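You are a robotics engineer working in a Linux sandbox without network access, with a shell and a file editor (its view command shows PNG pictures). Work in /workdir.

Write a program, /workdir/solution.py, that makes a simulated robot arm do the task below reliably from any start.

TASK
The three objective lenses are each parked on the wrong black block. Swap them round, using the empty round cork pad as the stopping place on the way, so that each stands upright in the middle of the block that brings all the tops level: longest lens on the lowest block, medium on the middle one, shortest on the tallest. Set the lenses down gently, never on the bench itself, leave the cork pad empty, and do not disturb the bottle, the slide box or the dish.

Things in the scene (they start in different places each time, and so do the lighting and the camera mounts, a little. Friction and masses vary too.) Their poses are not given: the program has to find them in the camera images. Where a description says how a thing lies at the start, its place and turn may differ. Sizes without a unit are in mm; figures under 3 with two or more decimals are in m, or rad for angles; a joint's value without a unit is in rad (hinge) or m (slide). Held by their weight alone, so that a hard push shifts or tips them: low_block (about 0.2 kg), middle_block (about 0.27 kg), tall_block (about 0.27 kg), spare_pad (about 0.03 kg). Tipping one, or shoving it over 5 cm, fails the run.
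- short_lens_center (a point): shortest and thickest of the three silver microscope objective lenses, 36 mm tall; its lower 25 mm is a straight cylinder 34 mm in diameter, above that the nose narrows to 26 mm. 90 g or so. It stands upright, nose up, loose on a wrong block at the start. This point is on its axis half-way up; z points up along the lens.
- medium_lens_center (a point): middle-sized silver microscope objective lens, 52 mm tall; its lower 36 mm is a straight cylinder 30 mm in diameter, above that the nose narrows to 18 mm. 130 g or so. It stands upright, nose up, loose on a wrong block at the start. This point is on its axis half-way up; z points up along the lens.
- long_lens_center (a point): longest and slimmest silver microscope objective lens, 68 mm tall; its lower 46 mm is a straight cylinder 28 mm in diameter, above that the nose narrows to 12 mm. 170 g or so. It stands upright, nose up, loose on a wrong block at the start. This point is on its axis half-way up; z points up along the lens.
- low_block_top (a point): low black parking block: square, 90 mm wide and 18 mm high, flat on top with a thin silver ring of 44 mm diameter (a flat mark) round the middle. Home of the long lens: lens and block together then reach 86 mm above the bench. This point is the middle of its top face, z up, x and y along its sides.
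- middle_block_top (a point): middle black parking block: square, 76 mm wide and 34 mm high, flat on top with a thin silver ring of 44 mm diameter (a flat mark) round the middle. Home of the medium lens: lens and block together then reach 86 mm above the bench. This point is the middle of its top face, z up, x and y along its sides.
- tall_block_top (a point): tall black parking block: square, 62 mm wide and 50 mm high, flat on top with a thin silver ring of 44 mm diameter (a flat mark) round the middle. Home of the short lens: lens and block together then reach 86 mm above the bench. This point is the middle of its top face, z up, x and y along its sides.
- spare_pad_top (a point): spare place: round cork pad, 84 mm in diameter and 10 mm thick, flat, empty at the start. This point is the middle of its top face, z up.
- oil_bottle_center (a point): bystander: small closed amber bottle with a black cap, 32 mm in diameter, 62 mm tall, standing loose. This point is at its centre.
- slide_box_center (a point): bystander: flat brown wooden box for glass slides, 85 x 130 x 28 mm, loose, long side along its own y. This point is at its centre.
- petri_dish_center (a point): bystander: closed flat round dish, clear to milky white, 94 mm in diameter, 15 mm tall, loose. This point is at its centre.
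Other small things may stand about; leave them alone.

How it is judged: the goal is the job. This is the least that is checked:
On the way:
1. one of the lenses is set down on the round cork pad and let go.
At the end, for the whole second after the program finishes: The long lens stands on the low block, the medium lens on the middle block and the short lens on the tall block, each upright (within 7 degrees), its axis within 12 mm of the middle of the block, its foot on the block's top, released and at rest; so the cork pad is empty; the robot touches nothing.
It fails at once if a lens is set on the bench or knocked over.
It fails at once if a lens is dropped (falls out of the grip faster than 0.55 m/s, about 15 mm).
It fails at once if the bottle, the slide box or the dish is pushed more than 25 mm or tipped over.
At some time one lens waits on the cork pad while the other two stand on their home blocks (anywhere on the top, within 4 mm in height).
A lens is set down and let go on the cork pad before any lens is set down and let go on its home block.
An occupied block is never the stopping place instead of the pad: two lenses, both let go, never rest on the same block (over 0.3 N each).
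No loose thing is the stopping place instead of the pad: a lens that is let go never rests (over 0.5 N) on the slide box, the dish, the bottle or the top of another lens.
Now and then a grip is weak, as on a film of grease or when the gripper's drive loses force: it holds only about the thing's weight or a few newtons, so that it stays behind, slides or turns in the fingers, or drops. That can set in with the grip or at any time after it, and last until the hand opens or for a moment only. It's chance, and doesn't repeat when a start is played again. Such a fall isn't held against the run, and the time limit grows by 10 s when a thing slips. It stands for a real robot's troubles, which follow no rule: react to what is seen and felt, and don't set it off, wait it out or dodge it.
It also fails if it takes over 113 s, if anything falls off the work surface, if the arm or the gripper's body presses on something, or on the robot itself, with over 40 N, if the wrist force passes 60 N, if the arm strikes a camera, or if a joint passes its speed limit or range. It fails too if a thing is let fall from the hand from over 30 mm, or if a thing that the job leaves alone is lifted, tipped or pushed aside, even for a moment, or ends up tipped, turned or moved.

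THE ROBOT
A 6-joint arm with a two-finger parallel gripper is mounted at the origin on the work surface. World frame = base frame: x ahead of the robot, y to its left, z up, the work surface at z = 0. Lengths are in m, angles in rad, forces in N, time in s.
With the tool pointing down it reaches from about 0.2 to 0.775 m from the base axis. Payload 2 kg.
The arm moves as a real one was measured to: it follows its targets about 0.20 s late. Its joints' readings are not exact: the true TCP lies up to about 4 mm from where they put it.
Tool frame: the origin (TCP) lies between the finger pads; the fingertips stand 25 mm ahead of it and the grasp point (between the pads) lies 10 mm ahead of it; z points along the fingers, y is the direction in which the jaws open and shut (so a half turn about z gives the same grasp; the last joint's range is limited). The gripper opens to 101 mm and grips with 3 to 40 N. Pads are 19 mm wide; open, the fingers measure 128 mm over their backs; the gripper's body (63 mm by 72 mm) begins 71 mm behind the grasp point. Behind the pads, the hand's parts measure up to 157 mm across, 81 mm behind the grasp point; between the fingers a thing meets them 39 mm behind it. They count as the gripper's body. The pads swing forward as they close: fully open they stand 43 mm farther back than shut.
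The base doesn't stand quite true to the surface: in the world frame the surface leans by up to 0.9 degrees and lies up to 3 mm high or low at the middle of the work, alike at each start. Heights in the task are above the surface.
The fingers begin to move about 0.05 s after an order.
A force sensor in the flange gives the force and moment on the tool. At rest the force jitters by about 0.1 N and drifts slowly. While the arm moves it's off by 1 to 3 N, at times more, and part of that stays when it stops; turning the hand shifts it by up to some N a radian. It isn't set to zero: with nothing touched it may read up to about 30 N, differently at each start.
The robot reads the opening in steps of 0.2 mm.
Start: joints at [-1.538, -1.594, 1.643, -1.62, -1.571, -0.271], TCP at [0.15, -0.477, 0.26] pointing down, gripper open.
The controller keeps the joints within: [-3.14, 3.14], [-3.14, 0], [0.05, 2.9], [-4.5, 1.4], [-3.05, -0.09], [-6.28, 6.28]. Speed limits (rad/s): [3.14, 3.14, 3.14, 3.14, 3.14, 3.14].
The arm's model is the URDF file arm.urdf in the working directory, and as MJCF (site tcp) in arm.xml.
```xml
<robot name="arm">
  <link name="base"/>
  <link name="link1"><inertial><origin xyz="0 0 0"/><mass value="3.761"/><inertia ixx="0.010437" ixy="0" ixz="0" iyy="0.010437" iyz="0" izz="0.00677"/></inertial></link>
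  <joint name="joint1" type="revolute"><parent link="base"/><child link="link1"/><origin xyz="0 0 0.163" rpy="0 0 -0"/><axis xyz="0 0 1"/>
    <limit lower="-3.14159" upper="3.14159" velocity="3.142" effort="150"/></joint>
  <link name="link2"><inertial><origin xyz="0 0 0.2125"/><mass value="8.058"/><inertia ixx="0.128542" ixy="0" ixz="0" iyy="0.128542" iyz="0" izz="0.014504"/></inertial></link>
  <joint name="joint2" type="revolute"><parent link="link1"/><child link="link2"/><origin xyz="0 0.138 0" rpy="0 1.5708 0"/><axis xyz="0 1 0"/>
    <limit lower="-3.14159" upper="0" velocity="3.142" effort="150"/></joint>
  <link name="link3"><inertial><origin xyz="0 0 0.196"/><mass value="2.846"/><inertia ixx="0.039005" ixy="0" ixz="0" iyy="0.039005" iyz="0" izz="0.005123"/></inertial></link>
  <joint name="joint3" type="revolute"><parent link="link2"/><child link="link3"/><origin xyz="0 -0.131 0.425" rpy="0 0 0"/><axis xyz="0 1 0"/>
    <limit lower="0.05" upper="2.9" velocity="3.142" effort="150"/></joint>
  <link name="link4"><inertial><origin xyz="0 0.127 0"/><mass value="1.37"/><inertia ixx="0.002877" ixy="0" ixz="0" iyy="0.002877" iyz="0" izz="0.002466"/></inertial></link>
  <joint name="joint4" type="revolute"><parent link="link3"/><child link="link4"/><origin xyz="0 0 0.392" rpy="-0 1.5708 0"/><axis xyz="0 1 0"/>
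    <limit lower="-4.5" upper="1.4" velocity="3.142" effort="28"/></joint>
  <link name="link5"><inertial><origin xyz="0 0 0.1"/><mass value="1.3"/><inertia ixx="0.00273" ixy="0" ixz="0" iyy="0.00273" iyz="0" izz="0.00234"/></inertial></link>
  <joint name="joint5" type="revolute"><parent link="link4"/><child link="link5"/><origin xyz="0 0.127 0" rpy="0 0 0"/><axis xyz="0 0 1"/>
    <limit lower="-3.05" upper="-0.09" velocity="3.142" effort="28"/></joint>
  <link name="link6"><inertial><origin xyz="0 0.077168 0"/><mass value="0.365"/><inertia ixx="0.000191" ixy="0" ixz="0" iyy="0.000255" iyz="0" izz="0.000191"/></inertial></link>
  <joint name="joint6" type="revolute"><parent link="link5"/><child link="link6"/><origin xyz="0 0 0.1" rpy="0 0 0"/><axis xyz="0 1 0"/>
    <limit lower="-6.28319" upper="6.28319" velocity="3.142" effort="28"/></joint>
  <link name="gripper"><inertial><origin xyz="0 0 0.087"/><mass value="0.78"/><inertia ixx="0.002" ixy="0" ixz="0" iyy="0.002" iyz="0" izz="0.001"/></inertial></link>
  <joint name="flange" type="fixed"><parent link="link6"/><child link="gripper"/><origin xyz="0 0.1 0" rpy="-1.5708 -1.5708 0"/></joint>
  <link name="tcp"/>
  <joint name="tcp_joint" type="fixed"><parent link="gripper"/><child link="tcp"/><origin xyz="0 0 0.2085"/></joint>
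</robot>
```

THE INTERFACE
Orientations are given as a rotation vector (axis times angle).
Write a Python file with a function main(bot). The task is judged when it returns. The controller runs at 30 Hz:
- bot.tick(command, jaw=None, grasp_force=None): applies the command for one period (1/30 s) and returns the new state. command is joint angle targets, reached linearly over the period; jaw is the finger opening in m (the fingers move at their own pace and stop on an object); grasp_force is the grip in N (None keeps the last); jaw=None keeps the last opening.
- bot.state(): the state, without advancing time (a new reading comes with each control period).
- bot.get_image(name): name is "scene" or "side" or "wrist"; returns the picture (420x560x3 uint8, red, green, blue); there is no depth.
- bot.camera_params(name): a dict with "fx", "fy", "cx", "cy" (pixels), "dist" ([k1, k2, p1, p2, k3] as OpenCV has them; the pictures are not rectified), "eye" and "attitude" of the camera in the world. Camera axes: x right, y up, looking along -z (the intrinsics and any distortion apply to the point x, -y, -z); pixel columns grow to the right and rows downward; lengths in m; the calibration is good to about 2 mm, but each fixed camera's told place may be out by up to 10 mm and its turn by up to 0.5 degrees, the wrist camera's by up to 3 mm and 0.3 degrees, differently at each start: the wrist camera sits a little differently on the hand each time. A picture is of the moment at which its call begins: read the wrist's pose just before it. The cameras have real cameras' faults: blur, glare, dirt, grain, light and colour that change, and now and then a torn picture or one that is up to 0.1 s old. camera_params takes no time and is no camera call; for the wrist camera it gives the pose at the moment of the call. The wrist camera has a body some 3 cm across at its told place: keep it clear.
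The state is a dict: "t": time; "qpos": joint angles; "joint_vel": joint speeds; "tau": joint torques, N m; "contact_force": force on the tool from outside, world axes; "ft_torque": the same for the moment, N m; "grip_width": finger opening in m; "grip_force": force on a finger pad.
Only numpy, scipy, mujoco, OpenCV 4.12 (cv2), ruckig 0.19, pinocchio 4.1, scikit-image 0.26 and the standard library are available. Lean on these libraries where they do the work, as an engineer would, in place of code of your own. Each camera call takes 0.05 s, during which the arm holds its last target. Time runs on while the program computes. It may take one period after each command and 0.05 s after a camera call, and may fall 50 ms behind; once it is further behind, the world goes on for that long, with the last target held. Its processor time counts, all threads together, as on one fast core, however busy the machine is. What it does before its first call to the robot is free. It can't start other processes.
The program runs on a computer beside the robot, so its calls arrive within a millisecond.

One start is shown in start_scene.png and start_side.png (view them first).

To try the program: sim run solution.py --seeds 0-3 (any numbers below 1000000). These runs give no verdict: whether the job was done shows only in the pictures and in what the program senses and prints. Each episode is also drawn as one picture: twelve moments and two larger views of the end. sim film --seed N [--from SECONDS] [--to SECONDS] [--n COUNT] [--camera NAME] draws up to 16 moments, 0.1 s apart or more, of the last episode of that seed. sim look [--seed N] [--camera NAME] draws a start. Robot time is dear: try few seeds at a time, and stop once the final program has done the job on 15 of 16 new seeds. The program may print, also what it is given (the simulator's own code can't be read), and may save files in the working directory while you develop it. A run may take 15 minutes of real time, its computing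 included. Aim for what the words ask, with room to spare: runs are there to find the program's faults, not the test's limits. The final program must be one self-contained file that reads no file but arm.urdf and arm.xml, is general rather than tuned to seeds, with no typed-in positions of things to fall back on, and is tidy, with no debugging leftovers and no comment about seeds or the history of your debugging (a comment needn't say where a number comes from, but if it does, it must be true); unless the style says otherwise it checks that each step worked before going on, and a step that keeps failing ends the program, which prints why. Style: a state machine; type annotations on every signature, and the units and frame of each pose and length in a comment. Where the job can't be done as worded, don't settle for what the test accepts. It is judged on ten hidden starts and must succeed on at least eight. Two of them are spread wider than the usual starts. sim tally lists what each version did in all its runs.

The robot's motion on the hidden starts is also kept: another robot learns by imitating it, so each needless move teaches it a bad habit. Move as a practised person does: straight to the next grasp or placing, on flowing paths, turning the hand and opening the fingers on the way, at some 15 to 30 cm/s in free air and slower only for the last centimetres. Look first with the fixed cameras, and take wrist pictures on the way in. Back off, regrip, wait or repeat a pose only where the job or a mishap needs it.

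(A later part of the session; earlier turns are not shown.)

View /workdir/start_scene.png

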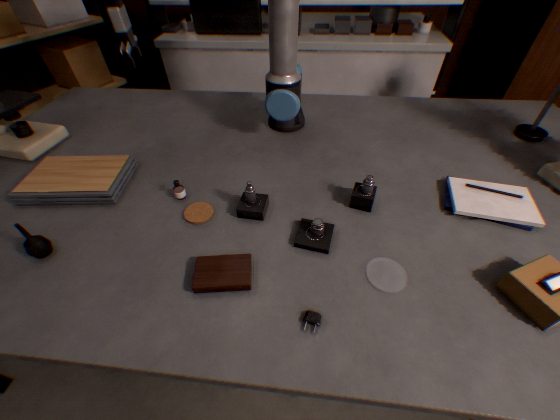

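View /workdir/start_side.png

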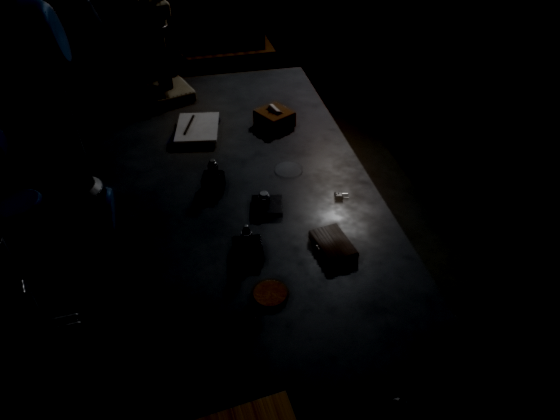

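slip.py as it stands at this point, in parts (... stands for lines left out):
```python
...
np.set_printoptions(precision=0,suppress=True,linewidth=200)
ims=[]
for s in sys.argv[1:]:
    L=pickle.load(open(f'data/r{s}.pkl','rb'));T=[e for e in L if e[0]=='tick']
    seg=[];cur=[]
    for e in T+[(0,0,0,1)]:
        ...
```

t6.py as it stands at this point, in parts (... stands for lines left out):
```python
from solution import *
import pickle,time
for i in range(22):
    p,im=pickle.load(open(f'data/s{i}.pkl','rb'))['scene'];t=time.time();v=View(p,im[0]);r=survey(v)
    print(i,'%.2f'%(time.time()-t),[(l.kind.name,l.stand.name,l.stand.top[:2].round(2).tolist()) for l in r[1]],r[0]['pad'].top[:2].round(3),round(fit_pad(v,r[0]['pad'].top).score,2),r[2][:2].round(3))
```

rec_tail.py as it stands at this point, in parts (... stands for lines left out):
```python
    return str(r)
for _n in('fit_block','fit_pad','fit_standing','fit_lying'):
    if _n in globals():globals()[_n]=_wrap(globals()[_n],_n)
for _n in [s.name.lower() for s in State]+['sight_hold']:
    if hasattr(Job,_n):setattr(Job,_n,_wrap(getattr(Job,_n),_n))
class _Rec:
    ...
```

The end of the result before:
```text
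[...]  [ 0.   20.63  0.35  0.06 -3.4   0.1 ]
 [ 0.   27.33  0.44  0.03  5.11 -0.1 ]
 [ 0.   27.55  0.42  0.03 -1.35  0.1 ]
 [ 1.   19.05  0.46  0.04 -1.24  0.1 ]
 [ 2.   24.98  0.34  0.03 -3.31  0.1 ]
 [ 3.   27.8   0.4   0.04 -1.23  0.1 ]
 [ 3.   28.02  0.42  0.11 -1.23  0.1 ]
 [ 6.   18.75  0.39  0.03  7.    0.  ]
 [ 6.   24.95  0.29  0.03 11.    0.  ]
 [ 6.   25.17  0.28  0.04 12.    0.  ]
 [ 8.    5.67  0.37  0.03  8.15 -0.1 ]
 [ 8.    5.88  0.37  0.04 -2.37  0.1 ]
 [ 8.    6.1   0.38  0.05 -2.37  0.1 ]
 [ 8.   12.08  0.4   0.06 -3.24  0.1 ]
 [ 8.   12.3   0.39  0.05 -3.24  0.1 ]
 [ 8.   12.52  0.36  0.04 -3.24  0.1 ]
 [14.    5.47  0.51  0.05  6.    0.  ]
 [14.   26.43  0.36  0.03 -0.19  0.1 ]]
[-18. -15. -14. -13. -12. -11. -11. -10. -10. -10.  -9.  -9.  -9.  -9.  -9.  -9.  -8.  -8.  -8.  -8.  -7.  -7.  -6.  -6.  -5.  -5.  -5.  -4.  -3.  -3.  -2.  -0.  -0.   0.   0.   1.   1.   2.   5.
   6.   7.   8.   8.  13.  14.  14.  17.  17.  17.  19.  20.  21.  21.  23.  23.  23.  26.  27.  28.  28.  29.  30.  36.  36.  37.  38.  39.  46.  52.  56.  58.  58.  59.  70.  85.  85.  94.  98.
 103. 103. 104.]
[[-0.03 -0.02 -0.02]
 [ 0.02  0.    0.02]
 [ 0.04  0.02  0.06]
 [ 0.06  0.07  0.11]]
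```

```bash
cd /workdir; cat > t8.py <<'E'
import solution as S
from solution import *
import pickle
np.set_printoptions(precision=2,suppress=True,linewidth=200)
K={k.name:k for k in LENS_KINDS};other={'short':'medium','medium':'long','long':'short'};true={'low':'short','middle':'long','tall':'medium'}
W=[]
for s in (0,1,2,3,4,5,6,7,8,9,13,14,15,16,17):
    L=pickle.load(open(f'data/r{s}.pkl','rb'));state='approach';seq=[]
    for e in L:
        if e[0]=='img':I=e
        if e[0]!='call' or e[1]==0:continue
        if e[2]=='choose':state='approach';seq=[]
        if e[2]=='fit_block' and state=='approach':seq.append((np.array(e[4][1])/1e3,View(I[3],I[4]),e[3][0]))
        if e[2]=='approach':
            state='c'
            if seq:W.append(seq[1:4])
SC=[]
for i in range(22):
    p,im=pickle.load(open(f'data/s{i}.pkl','rb'))['scene'];v=View(p,im[0]);r=survey(v);SC.append([(r[0][b].top,v,b) for b in true])
def mk(neg,nb,nn,cut,ns):
  def f(view,kind,foot,axis,shifts):
    shoulder,outward=circle(foot+kind.barrel*axis,kind.radius,axis,42)
    across=unit(np.cross(axis,view.eye-foot));seen=outward@np.cross(across,axis)>cut
    nose=circle(foot+kind.height*axis,kind.nose-.0004,axis,ns)
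    h=np.r_[np.linspace(.3,.9,nb)*kind.barrel,kind.barrel+np.linspace(.55,.9,nn)*(kind.height-kind.barrel)]
    r=np.r_[[kind.radius]*nb,[kind.nose]*nn];line=foot+h[:,None]*axis
    sides=np.repeat([across,-across],len(line),axis=0)
    pts=np.vstack([shoulder[seen],nose[0],np.vstack([line,line])+np.tile(r,2)[:,None]*sides])
    g=view.slopes((pts,np.vstack([outward[seen],nose[1],sides])),shifts)
    return np.maximum(-g,neg*g).mean(1)
  return f
for o in itertools.product((-.5,0,.4),(0,4),(0,3),(-.5,-.1),(22,32)):
    S.lens_scores=mk(*o);out=[]
    for D,r in((W,.022),(SC,.016)):
        m=[np.mean([fit_standing(v,K[true[b]],p,r).score-fit_standing(v,K[other[true[b]]],p,r).score for p,v,b in q]) for q in D]
        out+=[np.sort(m)[:3],np.mean(m).round(2)]
    print(o,*out)
E
python t8.py
```

```text
(-0.5, 0, 0, -0.5, 22) [0.04 0.06 0.06] 0.15 [-0.04 -0.01 -0.  ] 0.05
(-0.5, 0, 0, -0.5, 32) [0.03 0.06 0.07] 0.16 [-0.02 -0.   -0.  ] 0.06
(-0.5, 0, 0, -0.1, 22) [0.02 0.06 0.06] 0.16 [-0.03 -0.    0.  ] 0.06
(-0.5, 0, 0, -0.1, 32) [0.02 0.07 0.08] 0.17 [-0.01 -0.   -0.  ] 0.07
(-0.5, 0, 3, -0.5, 22) [0.04 0.05 0.07] 0.15 [-0.03 -0.   -0.  ] 0.05
(-0.5, 0, 3, -0.5, 32) [0.04 0.05 0.08] 0.16 [-0.01 -0.01  0.  ] 0.06
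(-0.5, 0, 3, -0.1, 22) [0.03 0.05 0.07] 0.16 [-0.02 -0.    0.01] 0.06
(-0.5, 0, 3, -0.1, 32) [0.03 0.06 0.08] 0.17 [-0.01  0.    0.01] 0.07
(-0.5, 4, 0, -0.5, 22) [-0.02  0.04  0.04] 0.13 [-0.03 -0.02 -0.01] 0.04
(-0.5, 4, 0, -0.5, 32) [-0.    0.04  0.05] 0.15 [-0.01 -0.01 -0.  ] 0.06
(-0.5, 4, 0, -0.1, 22) [-0.    0.03  0.04] 0.14 [-0.01 -0.01  0.01] 0.06
(-0.5, 4, 0, -0.1, 32) [0.02 0.03 0.06] 0.16 [-0.01  0.    0.01] 0.07
(-0.5, 4, 3, -0.5, 22) [-0.02  0.05  0.06] 0.14 [-0.02 -0.01 -0.01] 0.04
(-0.5, 4, 3, -0.5, 32) [-0.    0.04  0.07] 0.15 [-0.01 -0.01 -0.  ] 0.05
(-0.5, 4, 3, -0.1, 22) [-0.01  0.04  0.06] 0.14 [-0.01 -0.01 -0.  ] 0.05
(-0.5, 4, 3, -0.1, 32) [0.01 0.04 0.08] 0.16 [-0.01  0.01  0.01] 0.07
(0, 0, 0, -0.5, 22) [0.04 0.04 0.05] 0.13 [-0.03 -0.    0.  ] 0.05
(0, 0, 0, -0.5, 32) [0.04 0.05 0.05] 0.15 [-0.01 -0.   -0.  ] 0.06
(0, 0, 0, -0.1, 22) [0.02 0.05 0.06] 0.14 [-0.03  0.    0.01] 0.06
(0, 0, 0, -0.1, 32) [0.02 0.06 0.07] 0.16 [-0.01 -0.    0.01] 0.07
(0, 0, 3, -0.5, 22) [0.04 0.04 0.05] 0.13 [-0.02 -0.01 -0.  ] 0.05
(0, 0, 3, -0.5, 32) [0.04 0.04 0.06] 0.15 [-0.01 -0.01  0.  ] 0.06
(0, 0, 3, -0.1, 22) [0.03 0.04 0.06] 0.14 [-0.01 -0.    0.01] 0.06
(0, 0, 3, -0.1, 32) [0.03 0.05 0.07] 0.16 [-0.01  0.    0.02] 0.07
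(0, 4, 0, -0.5, 22) [-0.01  0.03  0.04] 0.12 [-0.01 -0.01 -0.01] 0.05
(0, 4, 0, -0.5, 32) [-0.    0.04  0.05] 0.14 [-0.01  0.    0.  ] 0.06
(0, 4, 0, -0.1, 22) [-0.    0.03  0.04] 0.12 [-0.01 -0.01  0.01] 0.05
(0, 4, 0, -0.1, 32) [0.02 0.03 0.05] 0.14 [-0.01  0.    0.02] 0.06
(0, 4, 3, -0.5, 22) [-0.01  0.04  0.05] 0.12 [-0.02 -0.02 -0.01] 0.04
(0, 4, 3, -0.5, 32) [-0.01  0.04  0.06] 0.14 [-0.01 -0.01  0.01] 0.05
(0, 4, 3, -0.1, 22) [-0.01  0.03  0.06] 0.13 [-0.02 -0.01 -0.  ] 0.05
(0, 4, 3, -0.1, 32) [0.01 0.03 0.07] 0.14 [-0.01  0.01  0.01] 0.06
(0.4, 0, 0, -0.5, 22) [0.03 0.04 0.04] 0.12 [-0.04 -0.    0.  ] 0.04
(0.4, 0, 0, -0.5, 32) [0.04 0.04 0.05] 0.14 [-0.02  0.01  0.01] 0.05
(0.4, 0, 0, -0.1, 22) [0.03 0.04 0.05] 0.13 [-0.04 -0.    0.01] 0.05
(0.4, 0, 0, -0.1, 32) [0.03 0.05 0.06] 0.14 [-0.02 -0.    0.02] 0.06
(0.4, 0, 3, -0.5, 22) [0.03 0.04 0.04] 0.12 [-0.03 -0.01 -0.  ] 0.04
(0.4, 0, 3, -0.5, 32) [0.04 0.04 0.04] 0.13 [-0.01 -0.   -0.  ] 0.05
(0.4, 0, 3, -0.1, 22) [0.02 0.04 0.04] 0.12 [-0.02 -0.   -0.  ] 0.05
(0.4, 0, 3, -0.1, 32) [0.03 0.05 0.05] 0.14 [-0.01  0.    0.01] 0.06
(0.4, 4, 0, -0.5, 22) [-0.    0.03  0.04] 0.11 [-0.02 -0.01  0.  ] 0.04
(0.4, 4, 0, -0.5, 32) [0.01 0.04 0.04] 0.12 [-0.02 -0.01  0.01] 0.05
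(0.4, 4, 0, -0.1, 22) [0.   0.03 0.04] 0.11 [-0.03 -0.    0.01] 0.05
(0.4, 4, 0, -0.1, 32) [0.02 0.03 0.05] 0.13 [-0.01 -0.01  0.02] 0.06
(0.4, 4, 3, -0.5, 22) [-0.    0.04  0.04] 0.11 [-0.02 -0.01 -0.01] 0.04
(0.4, 4, 3, -0.5, 32) [0.   0.04 0.04] 0.12 [-0.01 -0.01  0.  ] 0.05
(0.4, 4, 3, -0.1, 22) [-0.01  0.03  0.05] 0.11 [-0.02 -0.01  0.  ] 0.05
(0.4, 4, 3, -0.1, 32) [0.01 0.03 0.05] 0.13 [-0.01 -0.    0.01] 0.06
```

```bash
cd /workdir; cat > edit.py <<'E'
s=open('solution.py').read()
def rep(a,b):
    global s
    assert s.count(a)==1,(s.count(a),a)
    s=s.replace(a,b)
def between(a,b,new):
    global s
    i=s.index(a);j=s.index(b,i) if b else len(s);s=s[:i]+new+s[j:]
def save():open('solution.py','w').write(s)
E
cp solution.py v1.py; cat > e1.py <<'E'
from edit import *
rep('GRIP_FORCE = 20.0  # N','GRIP_FORCE, SLIP_FORCE = 20.0, 35.0  # N, ordinarily and once a grip has weakened')
rep('0.28, 0.20, 0.012  # m/s\n','''0.28, 0.20, 0.011  # m/s
LOOK_HEIGHT = 0.16  # m, world height of the TCP when looking for a lost lens
HAND_BALLS = np.array([  # m, tool frame: centre and radius of balls covering the open hand
    [0, 0.038, 0, 0.012], [0, -0.038, 0, 0.012],  # fingers
    [0, 0.05, -0.04, 0.02], [0, -0.05, -0.04, 0.02],  # knuckles
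    [0, 0, -0.1, 0.048], [0, 0, -0.17, 0.05], [0, 0, -0.3, 0.08],  # body and wrist
    [0.093, 0.025, -0.149, 0.025],  # camera
])
''')
rep('''    home: str

''','''    home: str

    def radius_at(self, heights: Array) -> Array:
        """Radius (m) at heights (m) over the foot: barrel, cone, then straight nose."""
        return np.interp(heights, [self.barrel, (self.barrel + self.height) / 2], [self.radius, self.nose])

''')
rep('''        self.measured = False  # whether the wrist camera has fixed its place
''','''        self.measured = False  # whether the wrist camera has fixed its place

    def corners(self) -> Array:
        """World corners (m) of the box round it."""
        return block_corners(self.top, self.yaw, self.width, self.height)
''')
rep('''        self.stand: Stand | None = stand
''','''        self.stand: Stand | None = stand  # None once it has fallen onto the bench
''')
rep('''        self.axis = UP  # world, foot to nose
''','''        self.axis = UP  # world, foot to nose

    @property
    def upright(self) -> bool:
        return bool(self.axis[2] > 0.5)

    @property
    def nose(self) -> Array:
        """Middle of the nose's end, m, world."""
        return self.foot + self.kind.height * self.axis
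''')
rep('''    def contrast(self)''','''    def blank(self, image: Array, corners: Array) -> None:
        """Zero an image where it shows a convex body with these world corners (m)."""
        hull = cv2.convexHull(self.project(corners).astype(np.int32))
        cv2.fillConvexPoly(image, hull, 0)
        cv2.polylines(image, [hull], True, 0, 5)

    def contrast(self)''')
rep('''        scores = view.slopes(circle(fit.point, PAD_SIZE[0] / 2, count=48), shifts, field).mean(1)
''','''        rim, outward = circle(fit.point, PAD_SIZE[0] / 2, count=64)
        seen = outward @ view.axes[:, 1] < (0.2 if half_hidden else 2.0)
        scores = view.slopes((rim[seen], outward[seen]), shifts, field).mean(1)
''')
rep('def fit_pad(view: View, top: Array)','def fit_pad(view: View, top: Array, half_hidden: bool = False)')
between('    seen = outward @ np.cross(across, axis) > -0.5','def fit_standing','''    seen = outward @ np.cross(across, axis) > -0.45
    rim, rim_outward = circle(foot + kind.height * axis, kind.nose - 0.0004, axis)
    heights = kind.barrel + np.tile([0.55, 0.72, 0.9], 2) * (kind.height - kind.barrel)  # m over the foot
    sides = np.repeat([across, -across], 3, axis=0)
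    points = np.vstack([shoulder[seen], rim, foot + heights[:, None] * axis + kind.nose * sides])
    slopes = view.slopes((points, np.vstack([outward[seen], rim_outward, sides])), shifts)
    return np.maximum(-slopes, 0).mean(1)


''')
rep('''def survey(view: View)''','''def lying_scores(view: View, kind: LensKind, foot: Array, axis: Array, shifts: Array) -> Array:
    """Match of a lying lens's outline, for each world shift (m) of its foot."""
    across = unit(np.cross(axis, view.eye - foot))
    parts = []
    for side in (across, -across):
        for start, stop, count in ((0.002, kind.barrel, 14), (kind.barrel + 0.002, kind.height - 0.001, 8)):
            heights = np.linspace(start, stop, count)[:, None]  # m from the foot
            taper = (kind.radius_at(heights - 0.001) - kind.radius_at(heights)) / 0.001
            parts.append((foot + heights * axis + kind.radius_at(heights) * side, side + taper * axis))
    for centre, radius, out in ((foot, kind.radius, -axis), (foot + kind.height * axis, kind.nose, axis)):
        angles = np.linspace(-1.0, 1.0, round(radius / 0.0012))[:, None]
        bulge = np.cross(across, axis) * -np.sign(out @ (view.eye - centre))
        points = centre + radius * (np.sin(angles) * across + np.cos(angles) * bulge)
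        parts.append((points, np.tile(out, (len(points), 1))))
    return sum(np.abs(view.slopes(part, shifts).sum(1)) for part in parts) / sum(len(part[0]) for part in parts)


def fit_lying(view: View, kind: LensKind, ground: Array, reach: float) -> Fit:
    """World foot (m) and heading of a lens lying within reach (m) of a world point (m) under it."""
    fit = Fit(0.0, ground + kind.radius * UP)
    for turns, shifts in ((steps(3.06, 0.17), grid(reach, 0.0016)), (steps(0.12, 0.03), grid(0.003, 0.0006))):
        fit = best_of([best_shift(
            lying_scores(view, kind, fit.point - kind.height / 2 * heading(yaw), heading(yaw), shifts),
            fit.point, shifts, yaw) for yaw in fit.angle + turns])
    return fit._replace(point=fit.point - kind.height / 2 * heading(fit.angle))


def survey(view: View, side: View)''')
rep('in the scene picture."""','in the fixed cameras\' pictures."""')
rep('''            candidates.append(fits)
''','''            candidates.append({name: fit._replace(
                score=fit.score + fit_block_afar(side, fit.point, *BLOCK_SIZES[name]).score / 2)
                for name, fit in fits.items()})
''')
rep('''    def follow(self, path''','''    def halt_point(self) -> Array:
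        """Where the coordinates would come to rest if braked now."""
        path = self.plan(None, 2.0)
        return np.array(path.at_time(path.duration)[0])

    def follow(self, path''')
rep('''        self.jaw = self.width  # m, ordered opening
''','''        self.jaw, self.squeeze = self.width, GRIP_FORCE  # ordered opening (m) and grip (N)
''')
rep('grasp_force=GRIP_FORCE','grasp_force=self.squeeze')
rep('''    def forward(self, joints''','''    def drift(self) -> Array:
        """World shift (m) of the TCP in 0.1 s, the most by which a picture is late."""
        return self.tcp - self.forward(self.state["qpos"] - 0.1 * self.state["joint_vel"])[0]

    def skeleton(self) -> Array:
        """World points (m) of the joints, the flange and the TCP, in order."""
        tcp, _ = self.forward(self.state["qpos"])
        return np.vstack([self.data.xpos, tcp])

    def forward(self, joints''')
rep('''    def tick(self) -> None:''','''    def reaches(self, tcp: Array, turn: Turn) -> bool:
        """Whether the arm gets to a world TCP (m) and turn without stretching, folding or locking."""
        joints = self.command
        for pose in np.linspace(np.append(self.tcp, self.turn.at()[0]), np.append(tcp, turn), 9):
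            joints = self.inverse(joints, pose[:3], tool_rotation(*pose[3:]))
            if not (0.35 < joints[2] < 2.6 and -2.8 < joints[4] < -0.35 and abs(joints[5]) < 6.2):
                return False
        return True

    def tick(self) -> None:''')
rep('''Edges = tuple''','''Turn = tuple[float, float]  # rad: the hand's yaw and pitch, as tool_rotation takes them
Edges = tuple''')
rep('turn: tuple[float, float], leave','turn: Turn, leave')
rep('        self.turn = turn  # rad, yaw and pitch at the goal','        self.turn = turn')
between('    def wait(self','    def near(','''    def wait(self, limit: float, done: Callable[[], bool] = lambda: False) -> bool:
        """Let the motion run until a condition holds, for at most limit (s)."""
        for _ in range(round(limit / PERIOD)):
            if done():
                return True
            self.tick()
        return done()

''')
between('        if flat_distance(self.flat.at()[0], route.goal) < 0.02:','        speed = TRAVEL','''        if max(flat_distance(xy, route.goal) for xy in (self.flat.at()[0], self.flat.halt_point())) < 0.035:
            safe = route.cruise = max(route.leave, route.hover)
        rising = self.height.at()[0, 0] < route.cruise
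        self.height.follow(self.height.plan([route.cruise], LIFT_SPEED))
        self.flat.follow(self.flat.plan(None, 2.0))
        while self.height.at(straight)[0, 0] < route.leave - 1e-3 or self.height.at(close)[0, 0] < safe - 1e-3:
            self.tick()
            yield
''')
rep('''        while True:
            if flat_distance(aim''','''        for _ in range(round(12.0 / PERIOD)):
            if flat_distance(aim''')
rep('''                path, left = self.height.plan([z], LIFT_SPEED, end_speed), self.flat.time_left
''','''                path = self.height.plan([z], LIFT_SPEED, end_speed)
                left = max(self.flat.time_left, self.turn.time_left)  # s
''')
rep('''            self.tick()
            yield

    def look''','''            self.tick()
            yield
        raise Failure("the arm does not arrive where it is sent")

    def look''')
rep('self.axes @ self.mount_error\n','self.axes @ self.mount_error - 0.3 * self.drift()\n')
between('class State(Enum):',None,'''class State(Enum):
    SURVEY = auto()  # find everything with the fixed cameras
    CHOOSE = auto()  # decide which lens goes where next
    APPROACH = auto()  # bring the open hand round the lens, looking on the way in
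    GRIP = auto()
    CARRY = auto()  # up, across and down until the lens is felt to touch
    SLIP = auto()  # the grip has weakened: make for the nearer stand
    RELEASE = auto()  # let go and check how the lens stands
    SEARCH = auto()  # find a lens whose pose is in doubt
    WITHDRAW = auto()
    DONE = auto()


class Job:
    """The state machine: each state's method returns the next state."""

    stands: dict[str, Stand]
    lenses: list[Lens]
    bottle: Array  # m, world: its foot
    first_scene: View
    lens: Lens  # the one being moved
    target: Stand  # where it belongs next
    landing: Stand | None  # where it is being set down: the target, or back where it was
    hold: Hold
    grip_pose: Array  # m, world: the TCP when the fingers closed

    def __init__(self, arm: Arm) -> None:
        self.arm = arm
        self.leave = 0.0  # m, world height of the TCP at which the fingers are clear of the last lens
        self.slack = 0.0  # m by which the held lens may have slid down
        self.identified = False  # whether a grip has confirmed which lens is which
        self.sighted = False  # whether the lens has just been measured from close by
        self.setbacks: Counter[str] = Counter()

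    def run(self) -> None:
        handlers = {State.SURVEY: self.survey, State.CHOOSE: self.choose, State.APPROACH: self.approach,
                    State.GRIP: self.grip, State.CARRY: self.carry, State.SLIP: self.slip,
                    State.RELEASE: self.release, State.SEARCH: self.search, State.WITHDRAW: self.withdraw}
        state = State.SURVEY
        while state is not State.DONE:
            state = handlers[state]()

    def say(self, text: str) -> None:
        print(f"{self.arm.state['t']:5.1f} s  {text}")

    def retry(self, state: State, reason: str) -> State:
        self.setbacks[reason] += 1
        if self.setbacks[reason] >= MAX_TRIES:
            raise Failure(f"{reason} ({MAX_TRIES} times)")
        self.say(reason)
        return state

    # Planning

    def bench_level(self) -> float:
        """World height (m) of the bench under the stands measured so far."""
        return float(np.mean([s.top[2] - s.height for s in self.stands.values() if s.measured] or [0.0]))

    def lens_top(self, lens: Lens) -> float:
        """World height (m) of a standing lens's top, taken as the longest's until identified."""
        return lens.foot[2] + (lens.kind if self.identified else LENS_KINDS[-1]).height

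    def obstacles(self, *ignored: Stand | None) -> Array:
        """Posts to keep off, as rows of world x, y, top and radius (m)."""
        return np.array(
            [[*lens.foot[:2], self.lens_top(lens), lens.kind.radius] for lens in self.lenses if lens is not self.lens]
            + [[*stand.top, 0.6 * stand.width] for stand in self.stands.values() if stand not in ignored]
            + [[*self.bottle[:2], BOTTLE_HEIGHT, 0.022]])

    def skyline(self, goal: Array) -> float:
        """World height (m) that clears everything on the straight way to a world point (m)."""
        posts = self.obstacles()
        passed = segment_distance(posts[:, :2], self.arm.tcp[:2], goal[:2]) < posts[:, 3] + 0.065
        return float(posts[passed, 2].max(initial=BOTTLE_HEIGHT)) + HEADROOM

    def crowding(self, tcp: Array, turn: Turn, posts: Array) -> float:
        """By how much (m) the hand at a world TCP (m) falls short of its margin to the posts."""
        centres = tcp + HAND_BALLS[:, :3] @ tool_rotation(*turn).T
        offsets = centres[:, None] - posts[:, :3]
        beside = np.maximum(np.hypot(offsets[..., 0], offsets[..., 1]) - posts[:, 3], 0)
        gaps = np.hypot(beside, np.maximum(offsets[..., 2], 0)) - HAND_BALLS[:, 3:]
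        return float(np.maximum(0.015 - gaps, 0).sum())

    def best_pose(self, point: Array, offset: Array, turns: list[Turn], stand: Stand | None) -> tuple[Array, Turn]:
        """World TCP (m) and the easiest turn that put a tool-frame offset (m) on a world point (m)."""
        outward, posts = np.arctan2(point[1], point[0]), self.obstacles(stand)
        turns = [(outward + math.remainder(yaw - outward, math.tau), pitch) for yaw, pitch in turns]
        poses = [(point - tool_rotation(*turn) @ offset, turn) for turn in turns]
        poses.sort(key=lambda pose: abs(pose[1][0] - outward) + 200 * self.crowding(*pose, posts))
        for tcp, turn in poses:
            if turn[1] == 0 or self.arm.reaches(tcp, turn):
                return tcp, turn
        raise Failure(f"the arm cannot reach a pose that stands the {self.lens.kind.name} lens up")

    def any_yaw(self, point: Array, pitch: float) -> list[Turn]:
        """Turns for a round thing at a world point (m), starting from camera outward."""
        return [(np.arctan2(point[1], point[0]) + yaw, pitch) for yaw in steps(3.0 if pitch else 1.4, 0.2)]

    def grasp_pose(self) -> tuple[Array, Turn]:
        """World TCP (m) and turn for gripping the lens; the hand leans over a lying lens's nose."""
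        lens, kind = self.lens, self.lens.kind
        if lens.upright:
            return self.best_pose(lens.foot, np.array([0, 0, kind.hold]), self.any_yaw(lens.foot, 0.0), lens.stand)
        point = lens.foot + max(0.021, 0.6 * kind.barrel) * lens.axis + (0.02 - kind.radius) * UP  # m, world
        yaw = np.arctan2(lens.axis[1], lens.axis[0])
        return self.best_pose(point, PAD_MIDDLE, [(yaw, 0.7), (yaw, 0.45), (yaw + np.pi, -0.87)], lens.stand)

    def tour_length(self, first: Lens) -> float:
        """Horizontal way (m) of the whole swap if this lens is the one to wait on the pad."""
        second = next(lens for lens in self.lenses if lens.kind.home == first.stand.name)
        a, b, c, pad = first.stand.top, second.stand.top, self.stands[first.kind.home].top, self.stands["pad"].top
        return sum(flat_distance(*leg) for leg in itertools.pairwise([self.arm.tcp, a, pad, b, a, c, b, pad, c]))

    # Sensing

    def rival_kind(self, lens: Lens) -> LensKind:
        """The only other lens that could have started on this lens's block."""
        return next(kind for kind in LENS_KINDS if kind is not lens.kind and kind.home != lens.stand.name)

    def swap_kinds(self) -> None:
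        """Adopt the other of the two ways in which all three lenses can be misplaced."""
        for lens in self.lenses:
            lens.kind = self.rival_kind(lens)

    def sight_stand(self, view: View, stand: Stand) -> bool:
        """Update a stand from a wrist picture; false if it does not show there."""
        fit = fit_pad(view, stand.top, half_hidden=True) if stand.name == "pad" else fit_block(view, stand)
        if fit.score < (0.3 if stand.name == "pad" else 0.5):
            return False
        stand.top, stand.yaw = fit.point, fit.angle
        return True

    def sight_hold(self, view: View) -> Hold | None:
        """The lens's pose in the hand, if a wrist picture clearly shows that it has slid or turned."""
        arm, hold = self.arm, self.hold
        fits, unmoved = [], 0.0
        for turn in steps(0.6, 0.1):
            axis = Hold(hold.foot, hold.tilt + turn).axis
            foot = PAD_MIDDLE + Rotation.from_rotvec([0, -turn, 0]).apply(hold.foot - PAD_MIDDLE)  # m, tool frame
            shifts = (grid(0.001, 0.001) - np.arange(-0.003, 0.026, 0.001)[:, None, None] * axis).reshape(-1, 3)
            scores = lens_scores(view, self.lens.kind, arm.tcp + arm.axes @ foot, arm.axes @ axis, shifts @ arm.axes.T)
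            fits.append(best_shift(scores - 0.2 * abs(turn), foot, shifts, hold.tilt + turn))
            if abs(turn) < 0.15:
                unmoved = max(unmoved, scores[np.linalg.norm(shifts, axis=1) < 0.005].max())
        fit = best_of(fits)
        return Hold(fit.point, fit.angle) if fit.score > max(0.33, unmoved + 0.1) else None

    def sight_loose(self, spot: Array, reach: float) -> bool:
        """Update the lens, standing or lying within reach (m) of a world point (m); false if not seen."""
        arm, lens = self.arm, self.lens
        view = arm.look("wrist", 3)
        others = [other for other in self.lenses if other is not lens]
        for x, y, z, radius in self.obstacles(*self.stands.values()):
            view.blank(view.edges, np.vstack([circle(np.array([x, y, level]), radius)[0] for level in (0.01, z)]))
        for ball in HAND_BALLS[:4]:
            view.blank(view.edges, circle(arm.tcp + arm.axes @ ball[:3], 1.5 * ball[3], view.axes[:, 2])[0])
        found = []
        for stand in [*self.stands.values(), None]:
            if stand is None:
                ground, span = spot * FLAT + self.bench_level() * UP, reach
                for covered in self.stands.values():
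                    view.blank(view.edges, covered.corners())
            elif flat_distance(stand.top, spot) < reach + stand.width / 2 and all(o.stand is not stand for o in others):
                self.sight_stand(view, stand)
                ground, span = stand.top, stand.width / 2 - 0.004
            else:
                continue
            standing = fit_standing(view, lens.kind, ground, span)
            lying = fit_lying(view, lens.kind, ground, span)
            found += [(standing.score, standing.point, UP, stand),
                      (lying.score - (0.1 if stand else 0.0), lying.point, heading(lying.angle), stand)]
        score, *pose = max(found, key=lambda entry: entry[0])
        if score > 0.3:
            lens.foot, lens.axis, lens.stand = pose
        return score > 0.3

    def hiding_places(self) -> Iterator[Array]:
        """World points (m) to look at: where the lens was last, then what is new to the scene camera."""
        last = self.lens.foot.copy()
        yield last
        looked: list[Array] = []
        for _ in range(MAX_TRIES):
            view = self.arm.look("scene", 3)
            change = view.contrast()[0] - self.first_scene.contrast()[0]
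            change = np.abs(change - cv2.GaussianBlur(change, (0, 0), 2.0))
            for stand in self.stands.values():
                view.blank(change, np.vstack([stand.corners(), circle(stand.top + 0.07 * UP, 0.02)[0]]))
            for ends in itertools.pairwise(self.arm.skeleton()):
                view.blank(change, np.vstack([circle(end, 0.09, view.axes[:, 2])[0] for end in ends]))
            change = cv2.GaussianBlur(change, (0, 0), 4.0)
            peaks = peak_local_max(change, min_distance=10)
            places = [place for place in view.unproject(peaks[:, ::-1], 0.015) if within_reach(place)
                      and flat_distance(place, last) < 0.5 and all(flat_distance(place, p) > 0.04 for p in looked)]
            if places:
                looked.append(places[0])
                yield places[0]

    def judge(self) -> State:
        """Go on if the lens, just measured, stands well on its target; else take it again."""
        lens, target = self.lens, self.target
        offset = flat_distance(lens.foot, target.top)  # m
        if lens.upright and lens.stand is target and offset < (0.022 if target.name == "pad" else 0.007):
            self.say(f"{lens.kind.name} lens stands on {target.name}, {1e3 * offset:.1f} mm from the middle")
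            return State.CHOOSE
        self.sighted = True
        return self.retry(State.APPROACH, f"{lens.kind.name} lens does not yet stand in the middle of {target.name}")

    # States

    def survey(self) -> State:
        self.first_scene = self.arm.look("scene", 3)
        found = survey(self.first_scene, self.arm.look("side"))
        if found is None:
            return self.retry(State.SURVEY, "the fixed cameras do not show three blocks and the pad")
        self.stands, self.lenses, self.bottle = found
        self.arm.calibrate_camera()
        return State.CHOOSE

    def choose(self) -> State:
        astray = [lens for lens in self.lenses if lens.stand.name != lens.kind.home]
        if not astray:
            return State.WITHDRAW
        taken = {lens.stand.name for lens in self.lenses}
        ready = [lens for lens in astray if lens.kind.home not in taken]
        self.lens = ready[0] if ready else min(astray, key=self.tour_length)
        self.target = self.stands[self.lens.kind.home if ready else "pad"]
        self.sighted = False
        self.setbacks.clear()
        return State.APPROACH

    def approach(self) -> State:
        arm, lens = self.arm, self.lens
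        goal, turn = self.grasp_pose()
        parked = lens.upright and lens.stand is not None
        arm.jaw = OPEN_JAW if parked else 2 * lens.kind.radius + 0.02
        cruise = max(self.skyline(goal), self.lens_top(lens) + HEADROOM) + TIP_AHEAD  # m, world height
        if self.sighted and parked and flat_distance(arm.tcp, goal) < 0.012:
            route = Route(goal, turn, 0.0, 0.0, goal[2])
        else:
            route = Route(goal, turn, self.leave, cruise, self.lens_top(lens) + TIP_AHEAD if parked else cruise)
        route.cleared = settled = self.sighted
        self.sighted = False
        pictures, lead = 0, 0.0  # lead: evidence for this kind of lens over its rival
        offset = None  # m, world: from the stand's middle to the lens in the last picture
        for _ in arm.travel(route):
            if arm.push > 8.0 and arm.tcp[2] < route.hover:
                arm.height.reset(arm.tcp[2:] + 0.003)
                self.leave = cruise
                return self.retry(State.SEARCH, "the hand met something on the way down")
            if settled:
                if arm.near(route.goal, 0.005):
                    return State.GRIP
            elif arm.picture_due() and flat_distance(arm.tcp, route.goal) < 0.07:
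                pictures += 1
                if pictures > 10:
                    self.leave = route.hover
                    return self.retry(State.SEARCH, "the wrist camera does not show the lens where expected")
                view = arm.look("wrist")
                if not self.sight_stand(view, lens.stand):
                    continue
                span = lens.stand.width / 2 - 0.01  # m
                fit = fit_standing(view, lens.kind, lens.stand.top, span)
                if not self.identified:
                    rival = fit_standing(view, self.rival_kind(lens), lens.stand.top, span)
                    lead += fit.score - rival.score
                    if lead < 0:
                        self.swap_kinds()
                        fit, lead = rival, -lead
                if fit.score < 0.25:
                    continue
                repeated = offset is not None and flat_distance(fit.point - lens.stand.top, offset) < 0.004
                doubt = np.hypot(*arm.drift()[:2])  # m
                route.cleared |= repeated and doubt < 0.012
                lens.stand.measured = settled = repeated and doubt < 0.003
                lens.foot, offset = fit.point, fit.point - lens.stand.top
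                route.goal = lens.foot + lens.kind.hold * UP

    def grip(self) -> State:
        arm, lens = self.arm, self.lens
        arm.jaw, self.slack, self.landing = 0.0, 0.0, self.target
        arm.wait(1.0, lambda: arm.state["grip_force"] > 0.8 * GRIP_FORCE or arm.width < 0.02)
        arm.tick()
        self.leave = self.lens_top(lens) + TIP_AHEAD
        if not self.identified and lens.stand is not None:
            if abs(arm.width - self.rival_kind(lens).gripped) < 0.0007:
                self.swap_kinds()
                return self.miss_grip("the lens has another lens's width")
        if abs(arm.width - lens.kind.gripped) > 0.0015:
            return self.miss_grip("the fingers did not close on the lens's barrel")
        self.identified, self.grip_pose = True, arm.tcp
        axis = lens.axis @ arm.axes  # tool frame
        self.hold = Hold((lens.foot - arm.tcp) @ arm.axes * [1, 0, 1],
                         0.0 if lens.upright else float(np.arctan2(axis[0], -axis[2])))
        return State.CARRY

    def miss_grip(self, reason: str) -> State:
        self.open_hand()
        return self.retry(State.SEARCH, reason)

    def open_hand(self) -> None:
        arm = self.arm
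        arm.jaw, arm.squeeze = OPEN_JAW, GRIP_FORCE
        if not arm.wait(2.0, lambda: arm.width > 2 * self.lens.kind.radius + 0.012):
            raise Failure("the fingers do not open")

    def carry_route(self) -> Route:
        """Route to just over where the held lens, however far it has slid, could first touch."""
        arm, landing = self.arm, self.landing
        place = landing.top if landing is self.target else self.lens.foot  # m, world
        contact, turn = self.best_pose(place, self.hold.foot, self.any_yaw(place, -self.hold.tilt), landing)
        goal = contact + (self.slack + (0.008 if self.hold.tilt else 0.003)) * UP  # m, world
        if self.slack and max(flat_distance(xy, goal) for xy in (arm.flat.at()[0], arm.flat.halt_point())) < 0.004:
            goal[2] = min(goal[2], arm.height.halt_point()[0] - 0.001)
            return Route(goal, turn, 0.0, 0.0, goal[2], TOUCH_SPEED)
        cruise = self.skyline(place) + contact[2] - place[2] + max(0.0, self.slack - 0.018)  # m, world height
        return Route(goal, turn, self.leave, cruise, max(goal[2] + 0.003, contact[2] + 0.02), TOUCH_SPEED)

    def carry(self) -> State:
        arm, landing, kind = self.arm, self.landing, self.lens.kind
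        if not landing.measured:
            landing.top[2] = self.bench_level() + landing.height
        route = self.carry_route()
        looked, pictures = False, 0
        for _ in arm.travel(route):
            if self.possible_slide() > self.slack or arm.width < kind.nose:
                return State.SLIP
            distance = flat_distance(arm.tcp, route.goal)  # m
            gap = (arm.tcp + arm.axes @ self.hold.foot - landing.top)[2]  # m under the lens, had it not slid
            if route.cleared and distance < 0.006 and arm.height.at()[1, 0] < 0:
                if gap < -0.009 or (arm.push > 3.0 and gap < 0.006):
                    return State.RELEASE
                if arm.push > (3.0 if gap < 0.012 + self.slack else 6.0):
                    return self.early_touch(gap)
            if not looked and distance < 0.12:
                looked, route.cleared = True, landing.measured
                moved = self.sight_hold(arm.look("wrist"))
                if moved and abs(moved.tilt - self.hold.tilt) > 0.15:
                    self.hold = moved
                    return self.retry(State.SLIP, "the lens has turned in the fingers")
                if moved and not self.slack:
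                    return State.SLIP
            elif not landing.measured and distance < 0.07 and arm.picture_due():
                pictures += 1
                before = landing.top
                if self.sight_stand(arm.look("wrist"), landing):
                    route.goal, route.cleared = route.goal + landing.top - before, True
                    landing.measured = np.hypot(*arm.drift()[:2]) < (0.01 if landing.name == "pad" else 0.003)
                elif pictures > 10:
                    raise Failure(f"the wrist camera does not show {landing.name}")

    def early_touch(self, gap: float) -> State:
        """Let go at a touch felt a gap (m) too high only if the force lasts; else sink on slowly."""
        arm = self.arm
        free = np.median(arm.lifts)  # N
        arm.height.reset(arm.tcp[2:] - 0.0003)
        arm.wait(0.4)
        if arm.lifts[-1] - free > 1.0:
            return State.RELEASE
        self.slack = max(self.slack, gap)
        return self.retry(State.CARRY, "a touch was felt but did not last")

    def possible_slide(self, known_weak: bool = False) -> float:
        """How far (m) the lens may have slid, going by the fingers' opening and force."""
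        arm, kind = self.arm, self.lens.kind
        tips = kind.hold - TIP_AHEAD  # m over the foot when gripped
        if arm.width < kind.gripped - 0.002:
            return kind.height - tips
        return kind.barrel - tips if known_weak or arm.state["grip_force"] < 0.78 * GRIP_FORCE else 0.0

    def slip(self) -> State:
        arm, lens = self.arm, self.lens
        if arm.width < lens.kind.nose:
            lens.foot, self.leave = arm.tcp * FLAT, 0.0
            for stand in self.stands.values():
                stand.measured &= flat_distance(stand.top, arm.tcp) > 0.2
            return self.retry(State.SEARCH, f"{lens.kind.name} lens has left the fingers")
        self.say(f"the grip on the {lens.kind.name} lens is slipping")
        if not self.slack and arm.near(self.grip_pose, 0.003):
            arm.height.reset(self.grip_pose[2:])
            arm.flat.reset(self.grip_pose[:2])
            arm.turn.reset(arm.turn.at()[0])
            arm.wait(0.2)
            arm.wait(0.5, lambda: arm.near(self.grip_pose, 0.001))
            self.landing = None
            return State.RELEASE
        halt = arm.flat.halt_point()  # m, world
        if (not self.slack and lens.upright and lens.stand is not None
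                and flat_distance(halt, lens.foot) + 2 * flat_distance(halt, arm.flat.at()[0])
                < flat_distance(halt, self.target.top)):
            self.landing = lens.stand
        arm.squeeze, self.leave = SLIP_FORCE, 0.0
        self.slack = max(self.slack, self.possible_slide(known_weak=True))
        return State.CARRY

    def release(self) -> State:
        arm, lens, landing = self.arm, self.lens, self.landing
        if landing is not None:
            arm.height.reset(arm.tcp[2:])
            foot = arm.tcp + arm.axes @ self.hold.foot  # m, world
            if not self.slack and not self.hold.tilt and abs(foot[2] - landing.top[2]) < 0.006:
                landing.top[2] = foot[2]
            lens.foot, lens.axis, lens.stand = np.append(foot[:2], landing.top[2]), UP, landing
        self.open_hand()
        self.leave = self.lens_top(lens) + TIP_AHEAD
        if self.hold.tilt:
            return State.SEARCH
        if self.slack:
            arm.wait(0.3)  # a lens that hung askew rocks upright
        for _ in range(2):
            fit = fit_standing(arm.look("wrist"), lens.kind, lens.foot, 0.012 if self.slack else 0.005)
            if fit.score > 0.27:
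                lens.foot = fit.point
                return self.judge()
        return self.retry(State.SEARCH, "the lens does not show upright between the fingers")

    def move_over(self, spot: Array) -> None:
        """Stop with the wrist camera looking down on a world point (m)."""
        if not within_reach(spot):
            raise Failure(f"the {self.lens.kind.name} lens is out of reach")
        yaw = float(np.arctan2(spot[1], spot[0]))
        goal = spot * FLAT + LOOK_HEIGHT * UP - 0.04 * heading(yaw)  # m, world
        for _ in self.arm.travel(Route(goal, (yaw, 0.0), self.leave, LOOK_HEIGHT, LOOK_HEIGHT)):
            if self.arm.near(goal, 0.002) and np.abs(self.arm.state["joint_vel"]).max() < 0.03:
                return

    def search(self) -> State:
        arm, lens = self.arm, self.lens
        arm.jaw, arm.squeeze = OPEN_JAW, GRIP_FORCE
        for spot in self.hiding_places():
            self.move_over(spot)
            last = None  # m, world: the lens's middle in the previous picture
            for _ in range(12):
                if not self.sight_loose(spot, 0.06):
                    break
                middle = (lens.foot + lens.nose) / 2
                if flat_distance(middle, spot) > 0.035:
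                    spot = middle
                    self.move_over(spot)
                elif last is not None and flat_distance(middle, last) < 0.0015:
                    return self.judge()
                last = middle
        raise Failure(f"the {lens.kind.name} lens cannot be found at rest")

    def withdraw(self) -> State:
        arm = self.arm
        arm.height.follow(arm.height.plan([self.leave + HEADROOM], LIFT_SPEED))
        if not arm.wait(2.0, lambda: arm.tcp[2] > self.leave + HEADROOM - 0.003):
            raise Failure("the hand does not rise clear of the last lens")
        self.say("all three lenses are home")
        return State.DONE


def main(bot: Any) -> None:
    job = Job(Arm(bot, mujoco.MjModel.from_xml_path("arm.xml")))
    try:
        job.run()
    except Failure as failure:
        job.say(f"giving up: {failure}")
''')
rep('import itertools\nfrom collections import deque','import itertools\nimport math\nfrom collections import Counter, deque')
rep('RING_RADIUS = 0.022','PAD_MIDDLE = np.array([0.0, 0.0, 0.01])  # m, tool frame: between the finger pads\nRING_RADIUS = 0.022')
rep('''    def radius_at(''','''    @property
    def gripped(self) -> float:
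        """Finger opening (m) with the pads pressed onto the barrel."""
        return 2 * self.radius - 0.0007

    def radius_at(''')
rep('''    radius = np.hypot(points[:, 0], points[:, 1])
    return points[(points[:, 0] > 0.1) & (radius > 0.2) & (radius < 0.82)]''','''    return [point for point in points if within_reach(point)]''')
rep('size: float, z: float) -> Array:','size: float, z: float) -> list[Array]:')
rep('''def heading(''','''def within_reach(point: Array) -> bool:
    """Whether a world point (m) lies on the part of the bench that the arm can work on."""
    return bool(point[0] > 0.1 and 0.2 < np.hypot(point[0], point[1]) < 0.82)


def heading(''')
rep('''    def look(self''','''    def picture_due(self) -> bool:
        return self.state["t"] - self.picture_time > 0.2

    def look(self''')
rep('''        params = dict(self.bot''','''        self.picture_time = self.state["t"]
        params = dict(self.bot''')
rep('''        self.lifts = deque(''','''        self.picture_time = 0.0  # s
        self.lifts = deque(''')
rep("    landing: Stand | None  # where it is being set down: the target, or back where it was","    landing: Stand | None  # where it is set down: its target or its old stand; None if never lifted")
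save()
E
python e1.py && sed -i "s/+\['sight_hold'\]/+['sight_hold','sight_loose']/" rec_tail.py && cat > t6.py <<'E'
import solution as S
from solution import *
import pickle,time
np.set_printoptions(precision=2,suppress=True,linewidth=200)
M=[]
for i in range(22):
    d=pickle.load(open(f'data/s{i}.pkl','rb'));t=time.time();v=View(d['scene'][0],d['scene'][1][0]);w=View(d['side'][0],d['side'][1][0]);r=survey(v,w);t=time.time()-t
    m=[]
    for u in(v,w):
        A=np.array([[fit_block_afar(u,r[0][b].top,*BLOCK_SIZES[c]).score for c in BLOCK_SIZES] for b in BLOCK_SIZES])
        m.append(np.trace(A)-max(A[[0,1,2],list(p)].sum() for p in list(itertools.permutations(range(3)))[1:]))
    print(i,'%.2f'%t,r[1][0].kind.name,np.array([l.stand.top[1] for l in r[1]]),np.array(m))
E
python t6.py; ./go.sh 10 11 12 18 | grep -v drawn
```

```text
0 0.15 short [ 0.09  0.36 -0.36] [0.31 0.31]
1 0.12 short [ 0.34 -0.08  0.15] [0.34 0.38]
2 0.14 short [ 0.09 -0.12 -0.14] [0.27 0.18]
3 0.12 short [-0.01 -0.15 -0.24] [0.4  0.12]
4 0.13 short [ 0.33 -0.07 -0.24] [ 0.31 -0.07]
5 0.11 short [-0.09  0.08  0.33] [0.32 0.26]
6 0.15 short [-0.19  0.17 -0.1 ] [0.3  0.31]
7 0.13 short [-0.08  0.18  0.27] [0.31 0.19]
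8 0.18 short [-0.05  0.1  -0.3 ] [0.34 0.15]
9 0.12 short [ 0.18  0.18 -0.3 ] [0.29 0.26]
10 0.14 medium [ 0.   -0.09  0.25] [ 0.35 -0.02]
11 0.15 medium [-0.06  0.22  0.02] [0.28 0.13]
12 0.11 short [ 0.07  0.4  -0.24] [0.29 0.15]
13 0.12 short [ 0.3   0.13 -0.13] [0.45 0.03]
14 0.13 short [ 0.02 -0.14  0.26] [0.25 0.21]
15 0.11 short [0.   0.41 0.03] [0.21 0.3 ]
16 0.12 short [-0.02 -0.27  0.31] [0.34 0.38]
17 0.16 short [-0.14 -0.11  0.21] [0.28 0.21]
18 0.12 short [ 0.2  -0.22 -0.01] [0.31 0.23]
19 0.15 short [ 0.28 -0.14 -0.31] [ 0.42 -0.01]
20 0.14 short [-0.36  0.02 -0.04] [ 0.2  -0.19]
21 0.12 short [ 0.07 -0.27  0.15] [0.34 0.1 ]
seed 10: stopped at 2.51 s: the program stopped with an error, or used up its computing time (2.51 s, 0.12 s of it while the program computed)
  peaks (forces smoothed over 0.04 s; joint_speed as a share of its limit): {'wrist_N': 1.1, 'joint_speed': 0.23}
    Traceback (most recent call last):
      File "/workdir/dev.py", line 1144, in main
        try:_main(_Rec(bot))
            ~~~~~^^^^^^^^^^^
      File "/workdir/dev.py", line 1110, in main
        job.run()
        ~~~~~~~^^
      File "/workdir/dev.py", line 695, in run
        state = handlers[state]()
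      File "/workdir/dev.py", line 1119, in g
        r=f(*a,**k)
      File "/workdir/dev.py", line 899, in approach
        for _ in arm.travel(route):
                 ~~~~~~~~~~^^^^^^^
      File "/workdir/dev.py", line 609, in travel
        for z, end_speed in [(route.goal[2], -route.end_speed)] * route.cleared + [(route.hover, 0.0)]:
                            ~~~~~~~~~~~~~~~~~~~~~~~~~~~~~~~~~~~~^~~~~~~~~~~~~~~
    TypeError: can't multiply sequence by non-int of type 'numpy.bool'
seed 11: stopped at 3.23 s: the program stopped with an error, or used up its computing time (3.23 s, 0.12 s of it while the program computed)
  peaks (forces smoothed over 0.04 s; joint_speed as a share of its limit): {'wrist_N': 1.08, 'joint_speed': 0.2}
    Traceback (most recent call last):
      File "/workdir/dev.py", line 1144, in main
        try:_main(_Rec(bot))
            ~~~~~^^^^^^^^^^^
      File "/workdir/dev.py", line 1110, in main
        job.run()
        ~~~~~~~^^
      File "/workdir/dev.py", line 695, in run
        state = handlers[state]()
      File "/workdir/dev.py", line 1119, in g
        r=f(*a,**k)
      File "/workdir/dev.py", line 899, in approach
        for _ in arm.travel(route):
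                 ~~~~~~~~~~^^^^^^^
      File "/workdir/dev.py", line 609, in travel
        for z, end_speed in [(route.goal[2], -route.end_speed)] * route.cleared + [(route.hover, 0.0)]:
                            ~~~~~~~~~~~~~~~~~~~~~~~~~~~~~~~~~~~~^~~~~~~~~~~~~~~
    TypeError: can't multiply sequence by non-int of type 'numpy.bool'
seed 12: stopped at 2.62 s: the program stopped with an error, or used up its computing time (2.62 s, 0.07 s of it while the program computed)
  peaks (forces smoothed over 0.04 s; joint_speed as a share of its limit): {'wrist_N': 1.1, 'joint_speed': 0.18}
    Traceback (most recent call last):
      File "/workdir/dev.py", line 1144, in main
        try:_main(_Rec(bot))
            ~~~~~^^^^^^^^^^^
      File "/workdir/dev.py", line 1110, in main
        job.run()
        ~~~~~~~^^
      File "/workdir/dev.py", line 695, in run
        state = handlers[state]()
      File "/workdir/dev.py", line 1119, in g
        r=f(*a,**k)
      File "/workdir/dev.py", line 899, in approach
        for _ in arm.travel(route):
                 ~~~~~~~~~~^^^^^^^
      File "/workdir/dev.py", line 609, in travel
        for z, end_speed in [(route.goal[2], -route.end_speed)] * route.cleared + [(route.hover, 0.0)]:
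                            ~~~~~~~~~~~~~~~~~~~~~~~~~~~~~~~~~~~~^~~~~~~~~~~~~~~
    TypeError: can't multiply sequence by non-int of type 'numpy.bool'
seed 18: stopped at 2.61 s: the program stopped with an error, or used up its computing time (2.61 s, 0.09 s of it while the program computed)
  peaks (forces smoothed over 0.04 s; joint_speed as a share of its limit): {'wrist_N': 1.1, 'joint_speed': 0.18}
    Traceback (most recent call last):
      File "/workdir/dev.py", line 1144, in main
        try:_main(_Rec(bot))
            ~~~~~^^^^^^^^^^^
      File "/workdir/dev.py", line 1110, in main
        job.run()
        ~~~~~~~^^
      File "/workdir/dev.py", line 695, in run
        state = handlers[state]()
      File "/workdir/dev.py", line 1119, in g
        r=f(*a,**k)
      File "/workdir/dev.py", line 899, in approach
        for _ in arm.travel(route):
                 ~~~~~~~~~~^^^^^^^
      File "/workdir/dev.py", line 609, in travel
        for z, end_speed in [(route.goal[2], -route.end_speed)] * route.cleared + [(route.hover, 0.0)]:
                            ~~~~~~~~~~~~~~~~~~~~~~~~~~~~~~~~~~~~^~~~~~~~~~~~~~~
    TypeError: can't multiply sequence by non-int of type 'numpy.bool'
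```

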